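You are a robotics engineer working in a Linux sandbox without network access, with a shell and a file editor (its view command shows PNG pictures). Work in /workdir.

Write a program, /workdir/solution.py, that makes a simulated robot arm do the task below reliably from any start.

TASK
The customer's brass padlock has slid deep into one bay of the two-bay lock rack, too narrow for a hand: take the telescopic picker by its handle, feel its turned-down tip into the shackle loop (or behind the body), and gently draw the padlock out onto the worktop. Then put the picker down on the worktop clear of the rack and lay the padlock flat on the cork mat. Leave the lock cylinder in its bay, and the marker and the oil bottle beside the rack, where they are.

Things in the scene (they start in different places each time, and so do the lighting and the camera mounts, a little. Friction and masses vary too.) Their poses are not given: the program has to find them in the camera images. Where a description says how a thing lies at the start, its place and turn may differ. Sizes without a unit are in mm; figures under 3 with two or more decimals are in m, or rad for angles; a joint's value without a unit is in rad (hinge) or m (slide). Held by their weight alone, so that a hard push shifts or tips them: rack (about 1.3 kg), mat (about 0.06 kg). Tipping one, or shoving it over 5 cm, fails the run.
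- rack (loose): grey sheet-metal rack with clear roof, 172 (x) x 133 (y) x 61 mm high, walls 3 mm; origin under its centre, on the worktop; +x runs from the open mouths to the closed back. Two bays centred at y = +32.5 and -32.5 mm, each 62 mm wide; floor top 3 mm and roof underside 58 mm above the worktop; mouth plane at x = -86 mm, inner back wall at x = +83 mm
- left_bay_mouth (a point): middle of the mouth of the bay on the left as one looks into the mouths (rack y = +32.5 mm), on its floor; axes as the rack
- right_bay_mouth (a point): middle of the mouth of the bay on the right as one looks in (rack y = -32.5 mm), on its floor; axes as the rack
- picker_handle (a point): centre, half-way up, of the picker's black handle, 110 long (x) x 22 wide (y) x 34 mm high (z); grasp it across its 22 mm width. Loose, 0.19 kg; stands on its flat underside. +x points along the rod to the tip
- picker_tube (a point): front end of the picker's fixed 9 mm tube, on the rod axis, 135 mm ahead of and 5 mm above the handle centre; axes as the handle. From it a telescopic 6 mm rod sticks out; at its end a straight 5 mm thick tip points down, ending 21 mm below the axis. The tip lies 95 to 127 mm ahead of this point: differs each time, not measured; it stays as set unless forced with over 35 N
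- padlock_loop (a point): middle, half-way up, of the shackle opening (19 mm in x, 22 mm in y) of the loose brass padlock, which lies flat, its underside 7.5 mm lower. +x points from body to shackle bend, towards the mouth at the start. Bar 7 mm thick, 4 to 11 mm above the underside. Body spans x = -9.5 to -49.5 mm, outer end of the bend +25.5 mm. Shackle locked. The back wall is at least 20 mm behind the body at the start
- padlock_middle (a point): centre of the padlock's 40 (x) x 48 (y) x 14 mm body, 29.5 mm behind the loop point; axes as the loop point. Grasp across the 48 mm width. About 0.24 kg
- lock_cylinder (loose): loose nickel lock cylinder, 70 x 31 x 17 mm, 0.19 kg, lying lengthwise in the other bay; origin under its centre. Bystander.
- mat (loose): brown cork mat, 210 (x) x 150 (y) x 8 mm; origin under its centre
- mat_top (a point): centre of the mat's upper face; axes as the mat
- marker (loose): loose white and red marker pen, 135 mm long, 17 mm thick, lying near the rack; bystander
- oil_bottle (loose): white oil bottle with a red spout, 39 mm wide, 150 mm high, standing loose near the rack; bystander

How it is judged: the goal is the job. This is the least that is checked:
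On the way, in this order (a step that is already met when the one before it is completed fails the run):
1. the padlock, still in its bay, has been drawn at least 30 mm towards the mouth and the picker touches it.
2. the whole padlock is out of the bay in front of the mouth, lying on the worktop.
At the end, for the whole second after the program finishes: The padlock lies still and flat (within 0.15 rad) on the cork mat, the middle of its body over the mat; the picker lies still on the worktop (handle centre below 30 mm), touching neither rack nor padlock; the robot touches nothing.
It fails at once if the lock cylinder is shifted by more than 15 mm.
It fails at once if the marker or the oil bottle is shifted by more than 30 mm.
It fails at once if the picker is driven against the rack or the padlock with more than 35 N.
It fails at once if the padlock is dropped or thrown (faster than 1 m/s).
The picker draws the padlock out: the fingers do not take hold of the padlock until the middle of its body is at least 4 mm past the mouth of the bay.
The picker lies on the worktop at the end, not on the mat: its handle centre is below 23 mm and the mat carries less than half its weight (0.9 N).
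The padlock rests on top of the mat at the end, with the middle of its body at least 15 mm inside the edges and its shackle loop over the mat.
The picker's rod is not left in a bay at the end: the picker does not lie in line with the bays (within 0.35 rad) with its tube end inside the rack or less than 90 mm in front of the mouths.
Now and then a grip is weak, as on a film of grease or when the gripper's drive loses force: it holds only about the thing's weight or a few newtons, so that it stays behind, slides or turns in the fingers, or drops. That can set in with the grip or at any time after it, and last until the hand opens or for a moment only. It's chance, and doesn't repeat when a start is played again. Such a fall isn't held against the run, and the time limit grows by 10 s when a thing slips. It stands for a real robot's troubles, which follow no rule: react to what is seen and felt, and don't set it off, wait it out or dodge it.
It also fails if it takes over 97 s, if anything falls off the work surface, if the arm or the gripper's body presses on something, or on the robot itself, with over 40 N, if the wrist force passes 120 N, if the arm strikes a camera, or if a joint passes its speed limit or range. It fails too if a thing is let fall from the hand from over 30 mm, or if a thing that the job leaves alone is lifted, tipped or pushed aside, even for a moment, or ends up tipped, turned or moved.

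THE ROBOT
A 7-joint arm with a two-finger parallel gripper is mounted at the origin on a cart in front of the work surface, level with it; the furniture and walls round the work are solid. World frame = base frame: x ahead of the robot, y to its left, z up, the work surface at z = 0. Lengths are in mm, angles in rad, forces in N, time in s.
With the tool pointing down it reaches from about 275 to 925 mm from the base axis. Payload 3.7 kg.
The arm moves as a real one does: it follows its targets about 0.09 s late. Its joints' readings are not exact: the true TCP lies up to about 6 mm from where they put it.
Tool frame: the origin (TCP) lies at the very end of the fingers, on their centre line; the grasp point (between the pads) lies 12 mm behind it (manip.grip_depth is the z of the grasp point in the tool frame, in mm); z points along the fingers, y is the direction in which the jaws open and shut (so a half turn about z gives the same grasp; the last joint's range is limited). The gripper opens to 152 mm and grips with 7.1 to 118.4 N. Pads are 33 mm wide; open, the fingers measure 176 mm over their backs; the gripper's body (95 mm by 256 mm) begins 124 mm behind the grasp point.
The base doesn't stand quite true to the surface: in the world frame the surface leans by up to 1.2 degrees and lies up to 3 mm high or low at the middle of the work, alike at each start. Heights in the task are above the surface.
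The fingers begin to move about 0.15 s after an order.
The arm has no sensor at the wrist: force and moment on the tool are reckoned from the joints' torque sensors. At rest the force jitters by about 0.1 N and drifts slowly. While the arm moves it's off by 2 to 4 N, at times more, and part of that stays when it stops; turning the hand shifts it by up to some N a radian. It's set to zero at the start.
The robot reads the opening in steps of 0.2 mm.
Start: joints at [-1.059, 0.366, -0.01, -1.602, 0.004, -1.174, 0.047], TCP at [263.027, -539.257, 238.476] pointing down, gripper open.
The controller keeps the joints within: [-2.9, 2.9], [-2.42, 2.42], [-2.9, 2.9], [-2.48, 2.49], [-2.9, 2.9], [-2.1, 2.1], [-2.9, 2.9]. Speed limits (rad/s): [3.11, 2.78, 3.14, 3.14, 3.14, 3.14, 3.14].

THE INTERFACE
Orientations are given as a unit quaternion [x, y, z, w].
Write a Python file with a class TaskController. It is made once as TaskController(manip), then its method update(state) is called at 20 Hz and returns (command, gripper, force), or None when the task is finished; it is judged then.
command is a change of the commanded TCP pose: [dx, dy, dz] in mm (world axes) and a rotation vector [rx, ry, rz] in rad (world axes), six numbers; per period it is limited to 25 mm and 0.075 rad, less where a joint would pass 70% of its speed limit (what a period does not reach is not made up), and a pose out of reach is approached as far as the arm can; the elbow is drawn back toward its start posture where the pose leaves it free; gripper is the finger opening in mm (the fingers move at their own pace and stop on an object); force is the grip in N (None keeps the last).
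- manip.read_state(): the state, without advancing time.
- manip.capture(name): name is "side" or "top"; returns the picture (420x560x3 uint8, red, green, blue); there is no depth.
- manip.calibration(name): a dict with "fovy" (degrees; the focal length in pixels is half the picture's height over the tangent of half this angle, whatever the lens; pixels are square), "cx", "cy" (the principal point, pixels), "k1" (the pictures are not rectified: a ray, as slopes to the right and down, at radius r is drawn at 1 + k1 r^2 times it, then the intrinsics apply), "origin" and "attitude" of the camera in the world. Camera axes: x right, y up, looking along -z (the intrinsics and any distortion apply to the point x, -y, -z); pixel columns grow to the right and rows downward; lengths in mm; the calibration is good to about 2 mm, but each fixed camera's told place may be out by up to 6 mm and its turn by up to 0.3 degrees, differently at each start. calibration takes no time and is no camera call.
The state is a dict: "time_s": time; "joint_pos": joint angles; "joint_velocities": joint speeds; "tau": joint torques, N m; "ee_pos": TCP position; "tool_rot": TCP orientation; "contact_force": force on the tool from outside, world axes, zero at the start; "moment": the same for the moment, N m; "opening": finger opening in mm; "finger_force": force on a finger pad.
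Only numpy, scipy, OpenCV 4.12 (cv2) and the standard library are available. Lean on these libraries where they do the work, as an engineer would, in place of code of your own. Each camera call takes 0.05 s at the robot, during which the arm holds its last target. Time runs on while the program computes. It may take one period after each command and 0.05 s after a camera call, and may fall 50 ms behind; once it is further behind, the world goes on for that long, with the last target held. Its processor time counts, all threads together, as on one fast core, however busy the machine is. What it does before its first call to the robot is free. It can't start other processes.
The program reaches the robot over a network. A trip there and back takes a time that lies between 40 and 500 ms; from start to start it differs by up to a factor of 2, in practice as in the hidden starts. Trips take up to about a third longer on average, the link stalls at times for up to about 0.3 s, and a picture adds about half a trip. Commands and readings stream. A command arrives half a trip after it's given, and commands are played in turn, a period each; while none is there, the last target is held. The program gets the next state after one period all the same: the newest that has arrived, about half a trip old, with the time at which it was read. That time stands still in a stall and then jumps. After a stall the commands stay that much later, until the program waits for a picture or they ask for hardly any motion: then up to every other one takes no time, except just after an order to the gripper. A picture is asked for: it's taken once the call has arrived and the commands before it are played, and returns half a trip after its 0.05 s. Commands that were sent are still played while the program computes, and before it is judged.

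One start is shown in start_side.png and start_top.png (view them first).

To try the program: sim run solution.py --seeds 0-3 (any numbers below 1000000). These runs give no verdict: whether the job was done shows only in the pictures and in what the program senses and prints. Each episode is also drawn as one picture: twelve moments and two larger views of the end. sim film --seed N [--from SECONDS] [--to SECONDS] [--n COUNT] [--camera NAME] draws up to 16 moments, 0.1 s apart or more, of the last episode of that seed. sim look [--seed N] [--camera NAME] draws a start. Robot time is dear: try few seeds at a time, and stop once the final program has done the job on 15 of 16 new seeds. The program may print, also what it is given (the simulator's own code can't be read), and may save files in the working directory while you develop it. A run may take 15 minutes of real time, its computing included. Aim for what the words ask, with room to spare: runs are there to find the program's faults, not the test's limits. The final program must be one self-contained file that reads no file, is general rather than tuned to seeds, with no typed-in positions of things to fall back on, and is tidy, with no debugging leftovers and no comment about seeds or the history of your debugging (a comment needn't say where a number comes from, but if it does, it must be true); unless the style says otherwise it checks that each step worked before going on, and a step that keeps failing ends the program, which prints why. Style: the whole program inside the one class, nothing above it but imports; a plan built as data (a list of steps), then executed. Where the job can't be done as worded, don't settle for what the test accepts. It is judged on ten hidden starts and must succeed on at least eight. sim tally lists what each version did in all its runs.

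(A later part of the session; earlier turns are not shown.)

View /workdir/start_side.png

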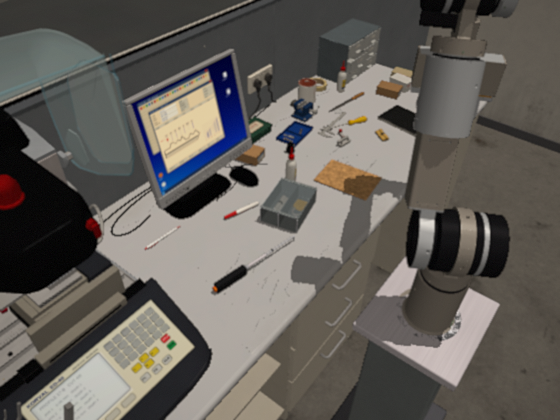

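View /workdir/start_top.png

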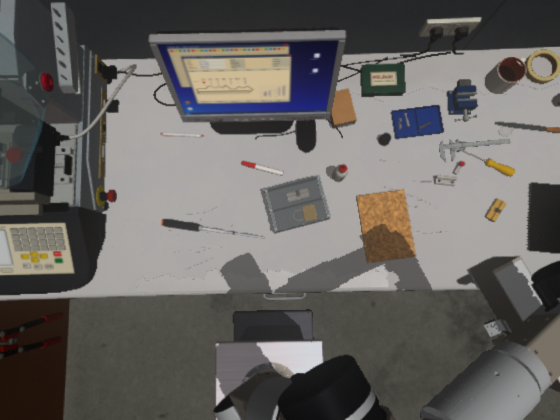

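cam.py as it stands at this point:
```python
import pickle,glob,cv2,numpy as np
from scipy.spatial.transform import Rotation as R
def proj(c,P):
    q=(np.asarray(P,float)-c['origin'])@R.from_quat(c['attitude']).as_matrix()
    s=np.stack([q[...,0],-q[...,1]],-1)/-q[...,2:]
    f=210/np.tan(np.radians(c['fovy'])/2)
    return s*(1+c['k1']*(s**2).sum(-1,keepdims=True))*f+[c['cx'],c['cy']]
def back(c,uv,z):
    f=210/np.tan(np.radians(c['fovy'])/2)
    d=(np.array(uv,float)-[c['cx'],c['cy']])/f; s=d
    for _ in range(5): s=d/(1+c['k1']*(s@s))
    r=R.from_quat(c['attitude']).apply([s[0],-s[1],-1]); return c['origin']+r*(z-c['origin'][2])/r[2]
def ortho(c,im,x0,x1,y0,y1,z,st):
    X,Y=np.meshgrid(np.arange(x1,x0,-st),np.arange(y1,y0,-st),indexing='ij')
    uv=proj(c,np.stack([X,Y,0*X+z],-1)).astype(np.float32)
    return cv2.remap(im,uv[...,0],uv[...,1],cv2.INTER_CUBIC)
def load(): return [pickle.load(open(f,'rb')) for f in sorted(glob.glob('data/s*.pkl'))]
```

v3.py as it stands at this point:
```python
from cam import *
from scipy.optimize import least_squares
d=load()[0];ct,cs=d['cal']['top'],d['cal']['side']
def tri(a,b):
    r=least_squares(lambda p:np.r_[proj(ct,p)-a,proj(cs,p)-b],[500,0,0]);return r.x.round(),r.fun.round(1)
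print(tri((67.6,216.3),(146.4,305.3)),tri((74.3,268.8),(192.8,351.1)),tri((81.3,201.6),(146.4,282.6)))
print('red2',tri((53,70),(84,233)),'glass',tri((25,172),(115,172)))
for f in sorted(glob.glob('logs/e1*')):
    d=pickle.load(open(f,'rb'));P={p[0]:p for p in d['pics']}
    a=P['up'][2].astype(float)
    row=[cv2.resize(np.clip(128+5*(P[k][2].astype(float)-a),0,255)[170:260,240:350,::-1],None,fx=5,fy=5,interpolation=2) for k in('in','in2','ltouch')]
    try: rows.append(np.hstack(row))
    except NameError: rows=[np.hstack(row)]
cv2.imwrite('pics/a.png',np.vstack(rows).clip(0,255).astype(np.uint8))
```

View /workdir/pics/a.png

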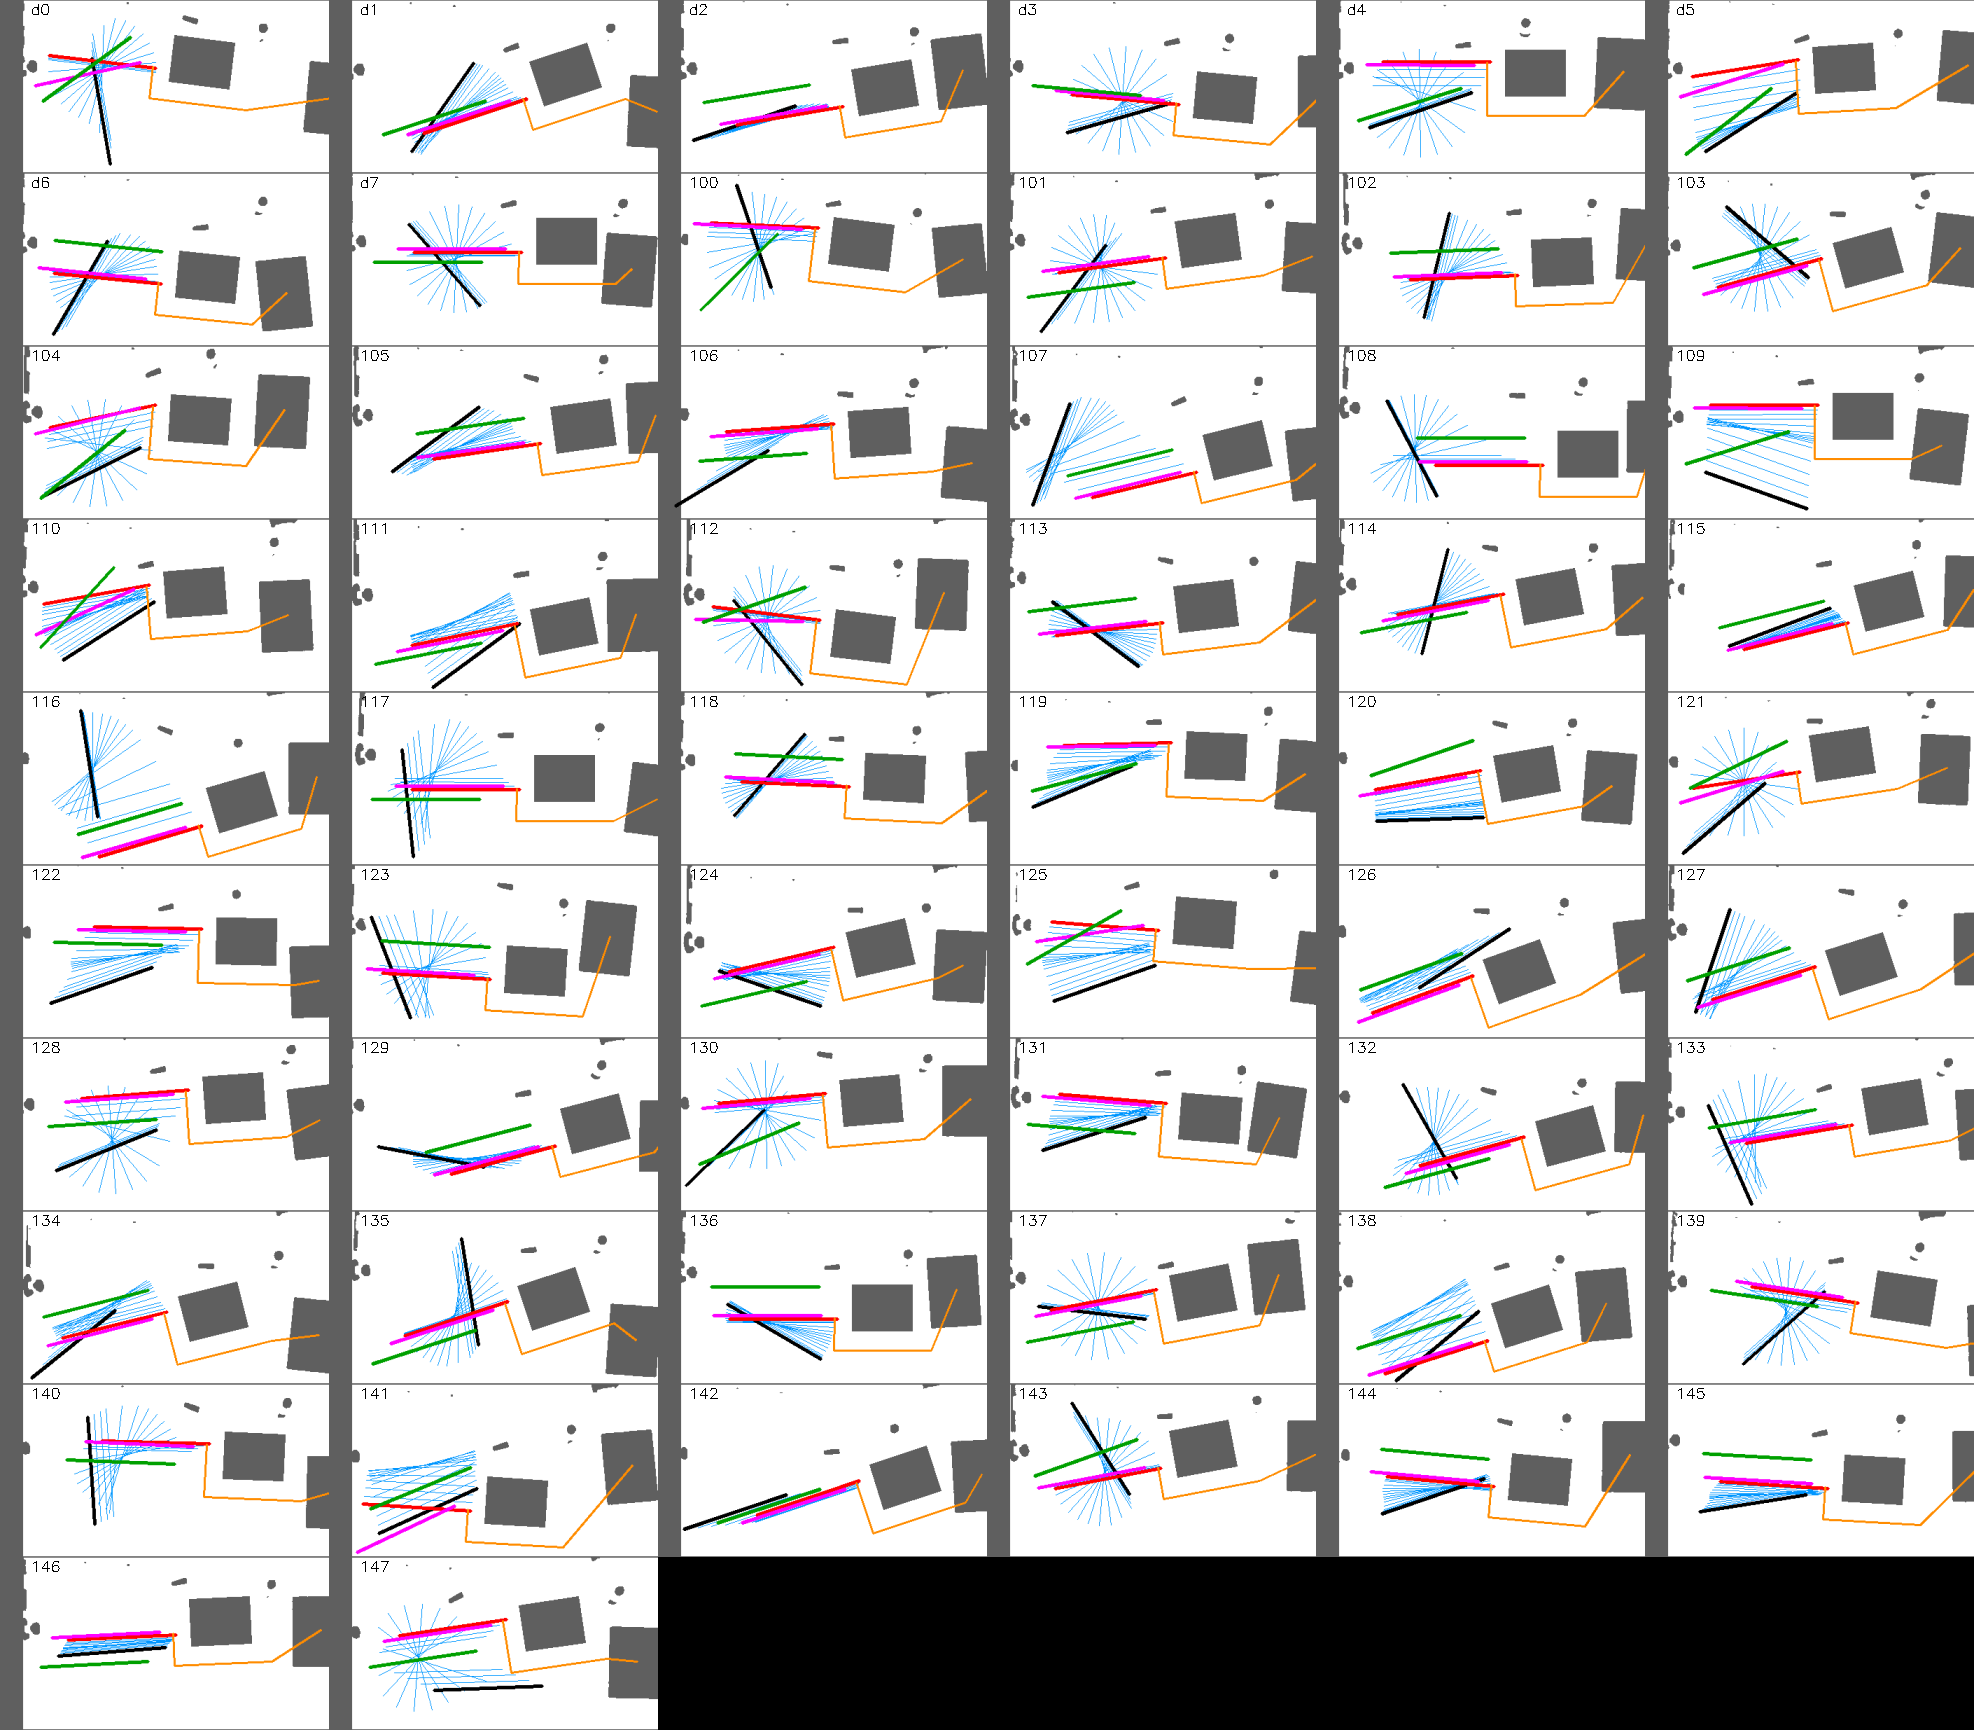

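```bash
cd /workdir; cat solution.py tail.py > dev.py; sim run dev.py --seeds 0-3
```

```text
seed 0: stopped at 50.25 s: the arm or the gripper's body pressed on something with over 40 N (arm wrist1 on key_machine_c1) (50.25 s, 0.86 s of it while the program computed)
  peaks (forces smoothed over 0.04 s; joint_speed as a share of its limit): {'wrist_N': 59.6, 'joint_speed': 0.33}
  printed:
      0.6 + 0.2 survey the bench             gnd 0.0 tipg 0.0 tipf 0.0 reach 0.0 shift [0. 0.] pad ([27.5, -30.6], 0.03)
      9.8 + 9.2 take the picker              gnd -5.0 tipg -1.0 tipf 0.0 reach 221.0 shift [0. 0.] pad ([27.5, -30.6], 0.03)
     12.2 + 2.4 bring the tip to the mouth   gnd -5.0 tipg -1.0 tipf 0.0 reach 221.0 shift [0. 0.] pad ([27.5, -30.6], 0.03)
     16.7 + 4.5 feel for the worktop         gnd -5.0 tipg 1.8 tipf 0.0 reach 221.0 shift [0. 0.] pad ([27.6, -30.6], 0.03)
     18.8 + 2.1 reach into the bay           gnd -5.0 tipg 1.8 tipf 0.0 reach 222.5 shift [-0.5  0.1] pad ([27.6, -30.6], 0.03)
     21.4 + 2.7 feel into the loop           gnd -5.0 tipg 1.8 tipf 10.2 reach 222.5 shift [-0.5  0.1] pad ([27.6, -30.6], 0.03)
     26.7 + 5.2 draw the padlock out         gnd -5.0 tipg 1.8 tipf 10.2 reach 222.5 shift [-0.5  0.1] pad ([-130.4, -26.9], -0.11)
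     31.5 + 4.8 put the picker down          gnd -5.0 tipg 1.8 tipf 10.2 reach 222.5 shift [-0.5  0.1] pad ([-130.3, -26.9], -0.11)
     38.6 + 7.1 take the padlock             gnd -2.5 tipg 1.8 tipf 10.2 reach 222.5 shift [-0.5  0.1] pad ([-130.3, -26.9], -0.11)
     43.6 + 5.0 lay the padlock on the mat   gnd -2.5 tipg 1.8 tipf 10.2 reach 222.5 shift [-0.5  0.1] pad ([402.1, -79.9], 0.03)
     46.3 + 2.7 check the result             gnd -2.5 tipg 1.8 tipf 10.2 reach 222.5 shift [-0.5  0.1] pad ([-519.6, -73.8], 0.67)
    46.3 s: could not check the result: the padlock is not well on the mat
     47.0 + 0.7 back:_stand_back             gnd -2.5 tipg 1.8 tipf 10.2 reach 222.5 shift [-0.5  0.1] pad ([-519.6, -73.8], 0.67)
     47.2 + 0.2 survey the bench             gnd -2.5 tipg 1.8 tipf 10.2 reach 222.5 shift [-0.5  0.1] pad ([-519.6, -73.9], 0.67)
seed 1: stopped at 48.15 s: the arm or the gripper's body pressed on something with over 40 N (arm wrist1 on key_machine_c1) (48.15 s, 0.73 s of it while the program computed)
  peaks (forces smoothed over 0.04 s; joint_speed as a share of its limit): {'wrist_N': 43.21, 'joint_speed': 0.29}
  printed:
      0.6 + 0.3 survey the bench             gnd 0.0 tipg 0.0 tipf 0.0 reach 0.0 shift [0. 0.] pad ([26.2, -33.6], -0.01)
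      9.9 + 9.3 take the picker              gnd -5.3 tipg -1.3 tipf 0.0 reach 221.0 shift [0. 0.] pad ([26.2, -33.6], -0.01)
     11.1 + 1.1 bring the tip to the mouth   gnd -5.3 tipg -1.3 tipf 0.0 reach 221.0 shift [0. 0.] pad ([26.2, -33.6], -0.01)
     15.1 + 4.1 feel for the worktop         gnd -5.3 tipg 1.9 tipf 0.0 reach 221.0 shift [0. 0.] pad ([26.2, -33.6], -0.01)
     17.5 + 2.4 reach into the bay           gnd -5.3 tipg 1.9 tipf 0.0 reach 216.0 shift [-3.8 -1.3] pad ([26.2, -33.6], -0.01)
     20.7 + 3.2 feel into the loop           gnd -5.3 tipg 1.9 tipf 7.7 reach 216.0 shift [-3.8 -1.3] pad ([26.2, -33.6], -0.01)
     25.4 + 4.7 draw the padlock out         gnd -5.3 tipg 1.9 tipf 7.7 reach 216.0 shift [-3.8 -1.3] pad ([-128.3, -29.1], -0.12)
     29.7 + 4.3 put the picker down          gnd -5.3 tipg 1.9 tipf 7.7 reach 216.0 shift [-3.8 -1.3] pad ([-128.2, -29.1], -0.12)
     36.1 + 6.4 take the padlock             gnd -0.9 tipg 1.9 tipf 7.7 reach 216.0 shift [-3.8 -1.3] pad ([-128.2, -29.1], -0.12)
     41.8 + 5.7 lay the padlock on the mat   gnd -0.9 tipg 1.9 tipf 7.7 reach 216.0 shift [-3.8 -1.3] pad ([216.0, -209.3], -0.37)
     44.1 + 2.3 check the result             gnd -0.9 tipg 1.9 tipf 7.7 reach 216.0 shift [-3.8 -1.3] pad ([-593.8, 211.3], 0.24)
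    44.1 s: could not check the result: the padlock is not well on the mat
     44.9 + 0.8 back:_stand_back             gnd -0.9 tipg 1.9 tipf 7.7 reach 216.0 shift [-3.8 -1.3] pad ([-593.8, 211.3], 0.24)
     45.1 + 0.3 survey the bench             gnd -0.9 tipg 1.9 tipf 7.7 reach 216.0 shift [-3.8 -1.3] pad ([-593.8, 211.2], 0.24)
seed 2: stopped at 52.30 s: the arm or the gripper's body pressed on something with over 40 N (arm wrist1 on key_machine_c1) (52.3 s, 1.24 s of it while the program computed)
  peaks (forces smoothed over 0.04 s; joint_speed as a share of its limit): {'wrist_N': 44.78, 'joint_speed': 0.32}
  printed:
      0.8 + 0.5 survey the bench             gnd 0.0 tipg 0.0 tipf 0.0 reach 0.0 shift [0. 0.] pad ([21.3, -32.4], -0.08)
      9.4 + 8.6 take the picker              gnd -2.9 tipg 1.1 tipf 0.0 reach 221.0 shift [0. 0.] pad ([21.3, -32.4], -0.08)
     12.4 + 2.9 bring the tip to the mouth   gnd -2.9 tipg 1.1 tipf 0.0 reach 221.0 shift [0. 0.] pad ([21.3, -32.4], -0.08)
     17.0 + 4.6 feel for the worktop         gnd -2.9 tipg 6.0 tipf 0.0 reach 221.0 shift [0. 0.] pad ([21.3, -32.3], -0.08)
     19.3 + 2.3 reach into the bay           gnd -2.9 tipg 6.0 tipf 0.0 reach 219.5 shift [ 1.  -0.1] pad ([21.3, -32.3], -0.08)
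     22.4 + 3.1 feel into the loop           gnd -2.9 tipg 6.0 tipf 11.3 reach 219.5 shift [ 1.  -0.1] pad ([21.3, -32.3], -0.08)
     27.1 + 4.6 draw the padlock out         gnd -2.9 tipg 6.0 tipf 11.3 reach 219.5 shift [ 1.  -0.1] pad ([-125.1, -28.2], -0.11)
     32.6 + 5.6 put the picker down          gnd -2.9 tipg 6.0 tipf 11.3 reach 219.5 shift [ 1.  -0.1] pad ([-124.7, -28.3], -0.1)
     39.2 + 6.6 take the padlock             gnd -0.8 tipg 6.0 tipf 11.3 reach 219.5 shift [ 1.  -0.1] pad ([-124.7, -28.3], -0.1)
     44.8 + 5.5 lay the padlock on the mat   gnd -0.8 tipg 6.0 tipf 11.3 reach 219.5 shift [ 1.  -0.1] pad ([301.0, 24.5], 0.09)
     47.9 + 3.1 check the result             gnd -0.8 tipg 6.0 tipf 11.3 reach 219.5 shift [ 1.  -0.1] pad ([-637.2, 34.8], -0.22)
    47.9 s: could not check the result: the padlock is not well on the mat
     48.9 + 1.0 back:_stand_back             gnd -0.8 tipg 6.0 tipf 11.3 reach 219.5 shift [ 1.  -0.1] pad ([-637.2, 34.8], -0.22)
     49.2 + 0.3 survey the bench             gnd -0.8 tipg 6.0 tipf 11.3 reach 219.5 shift [ 1.  -0.1] pad ([-637.2, 34.8], -0.23)
seed 3: stopped at 48.89 s: the arm or the gripper's body pressed on something with over 40 N (arm wrist1 on key_machine_c1) (48.89 s, 1.02 s of it while the program computed)
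  peaks (forces smoothed over 0.04 s; joint_speed as a share of its limit): {'wrist_N': 42.2, 'joint_speed': 0.25}
  printed:
      0.6 + 0.2 survey the bench             gnd 0.0 tipg 0.0 tipf 0.0 reach 0.0 shift [0. 0.] pad ([32.0, -36.3], -0.07)
     10.9 +10.4 take the picker              gnd -6.9 tipg -2.9 tipf 0.0 reach 221.0 shift [0. 0.] pad ([32.0, -36.3], -0.07)
     11.9 + 1.0 bring the tip to the mouth   gnd -6.9 tipg -2.9 tipf 0.0 reach 221.0 shift [0. 0.] pad ([32.0, -36.3], -0.07)
     15.5 + 3.5 feel for the worktop         gnd -6.9 tipg 1.2 tipf 0.0 reach 221.0 shift [0. 0.] pad ([32.0, -36.3], -0.07)
     17.6 + 2.2 reach into the bay           gnd -6.9 tipg 1.2 tipf 0.0 reach 220.0 shift [-4.4 -0.7] pad ([32.0, -36.3], -0.07)
     20.6 + 3.0 feel into the loop           gnd -6.9 tipg 1.2 tipf 7.0 reach 220.0 shift [-4.4 -0.7] pad ([32.0, -36.3], -0.07)
     25.3 + 4.7 draw the padlock out         gnd -6.9 tipg 1.2 tipf 7.0 reach 220.0 shift [-4.4 -0.7] pad ([-127.0, -28.2], -0.12)
     29.6 + 4.3 put the picker down          gnd -6.9 tipg 1.2 tipf 7.0 reach 220.0 shift [-4.4 -0.7] pad ([-126.9, -28.2], -0.12)
     35.7 + 6.1 take the padlock             gnd -1.4 tipg 1.2 tipf 7.0 reach 220.0 shift [-4.4 -0.7] pad ([-126.9, -28.2], -0.12)
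     40.8 + 5.0 lay the padlock on the mat   gnd -1.4 tipg 1.2 tipf 7.0 reach 220.0 shift [-4.4 -0.7] pad ([234.4, -11.1], -0.04)
     44.0 + 3.2 check the result             gnd -1.4 tipg 1.2 tipf 7.0 reach 220.0 shift [-4.4 -0.7] pad ([-575.8, 150.5], -0.48)
    44.0 s: could not check the result: the padlock is not well on the mat
     45.6 + 1.5 back:_stand_back             gnd -1.4 tipg 1.2 tipf 7.0 reach 220.0 shift [-4.4 -0.7] pad ([-575.8, 150.5], -0.48)
     45.8 + 0.2 survey the bench             gnd -1.4 tipg 1.2 tipf 7.0 reach 220.0 shift [-4.4 -0.7] pad ([-575.9, 150.3], -0.46)
seed 0 drawn, picture: /workdir/pics/film_15_0.png
seed 1 drawn, picture: /workdir/pics/film_15_1.png
seed 2 drawn, picture: /workdir/pics/film_15_2.png
seed 3 drawn, picture: /workdir/pics/film_15_3.png
4 run
```

```bash
cd /workdir; ls logs; sim film --seed 0 --from 22 --to 46 --n 12 --camera top
```

View /workdir/pics/film_15_0.png

```text
e1_37602.pkl
e1_38970.pkl
e1_38993.pkl
picture: /workdir/pics/part_0_0.png
```

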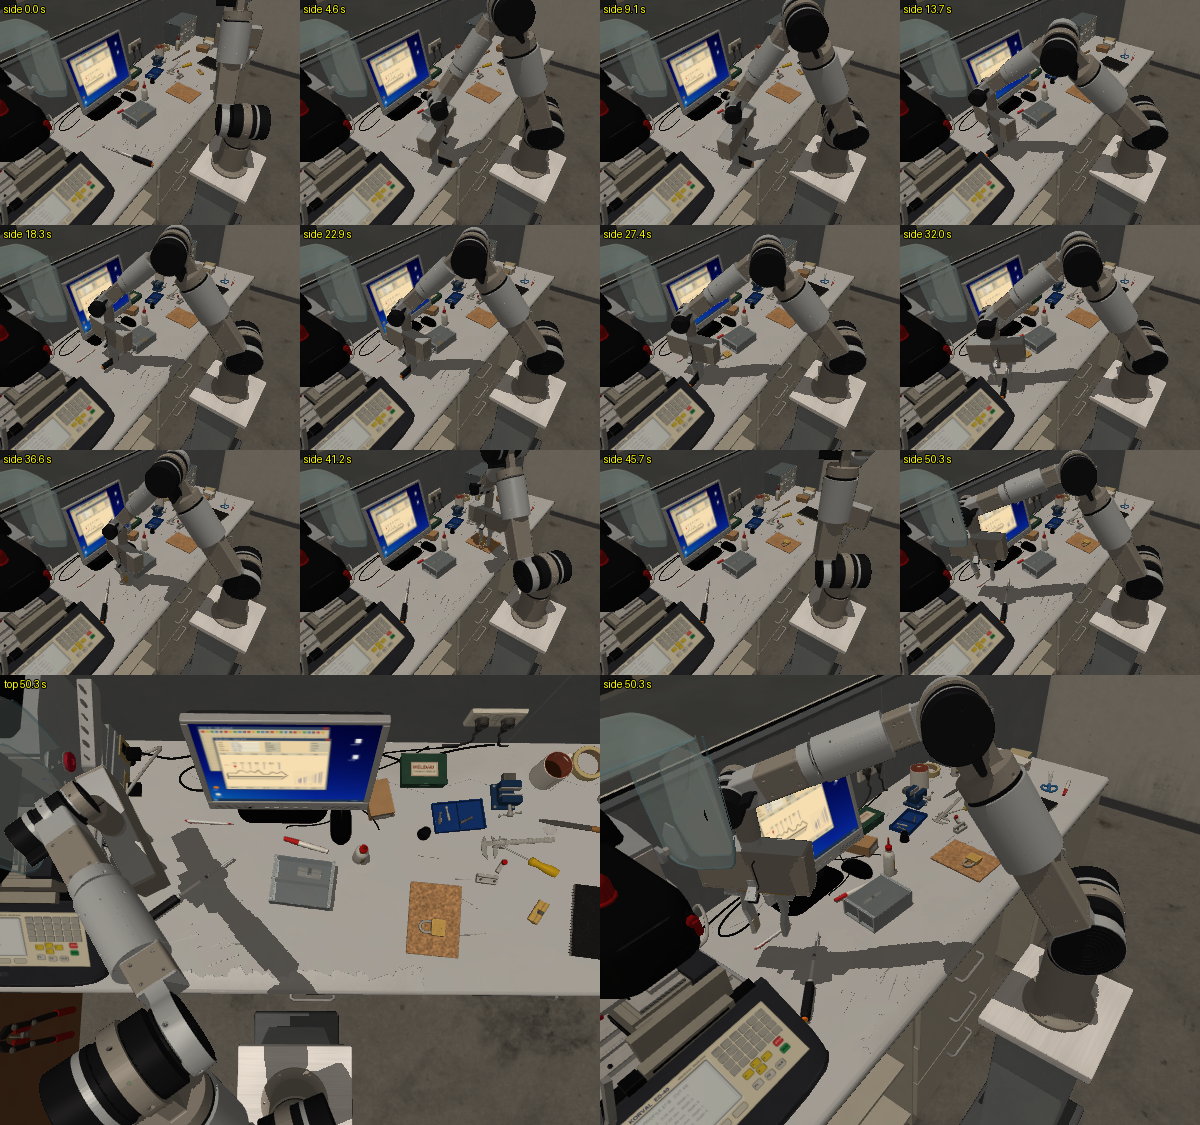

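```bash
cd /workdir; cat > v3.py <<'E'
from cam import *
d=pickle.load(open('logs/e1_38993.pkl','rb'));P={p[0]:p for p in d['pics']}
rows=[]
for k in('in','pull'):
    q=P[k][1]; print(q); az=np.arctan2(q[1],q[0]); left=np.array([-np.sin(az),np.cos(az),0])
    row=[]
    for n,im in(('top',P[k][2]),('side',P[k][3])):
        o=cv2.resize(np.clip(im[...,::-1]*1.5,0,255).astype(np.uint8),None,fx=3,fy=3,interpolation=2)
        def pt(p,c): cv2.circle(o,tuple(((proj(d['cal'][n],p)+.5)*3).astype(int).tolist()),3,c,-1)
        for z in range(0,501,100): pt(q[:3]+[0,0,z],(0,255,0))
        for z in (300,400):
            for l in(50,100): pt(q[:3]+[0,0,z]+left*l,(0,255,255) if z==300 else (255,0,255))
        row.append(o[150:950,:900])
    rows.append(np.hstack(row))
cv2.imwrite('pics/a.png',np.vstack(rows))
E
python3 v3.py
```

View /workdir/pics/a.png

View /workdir/pics/part_0_0.png

```text
[ 6.12333321e+02  2.31750742e+02  3.28341693e+01 -1.70159265e+00
  5.00000000e-02]
[ 6.29487544e+02  3.75185633e+02  1.80540810e+01 -1.70159265e+00
  5.00000000e-02]
```

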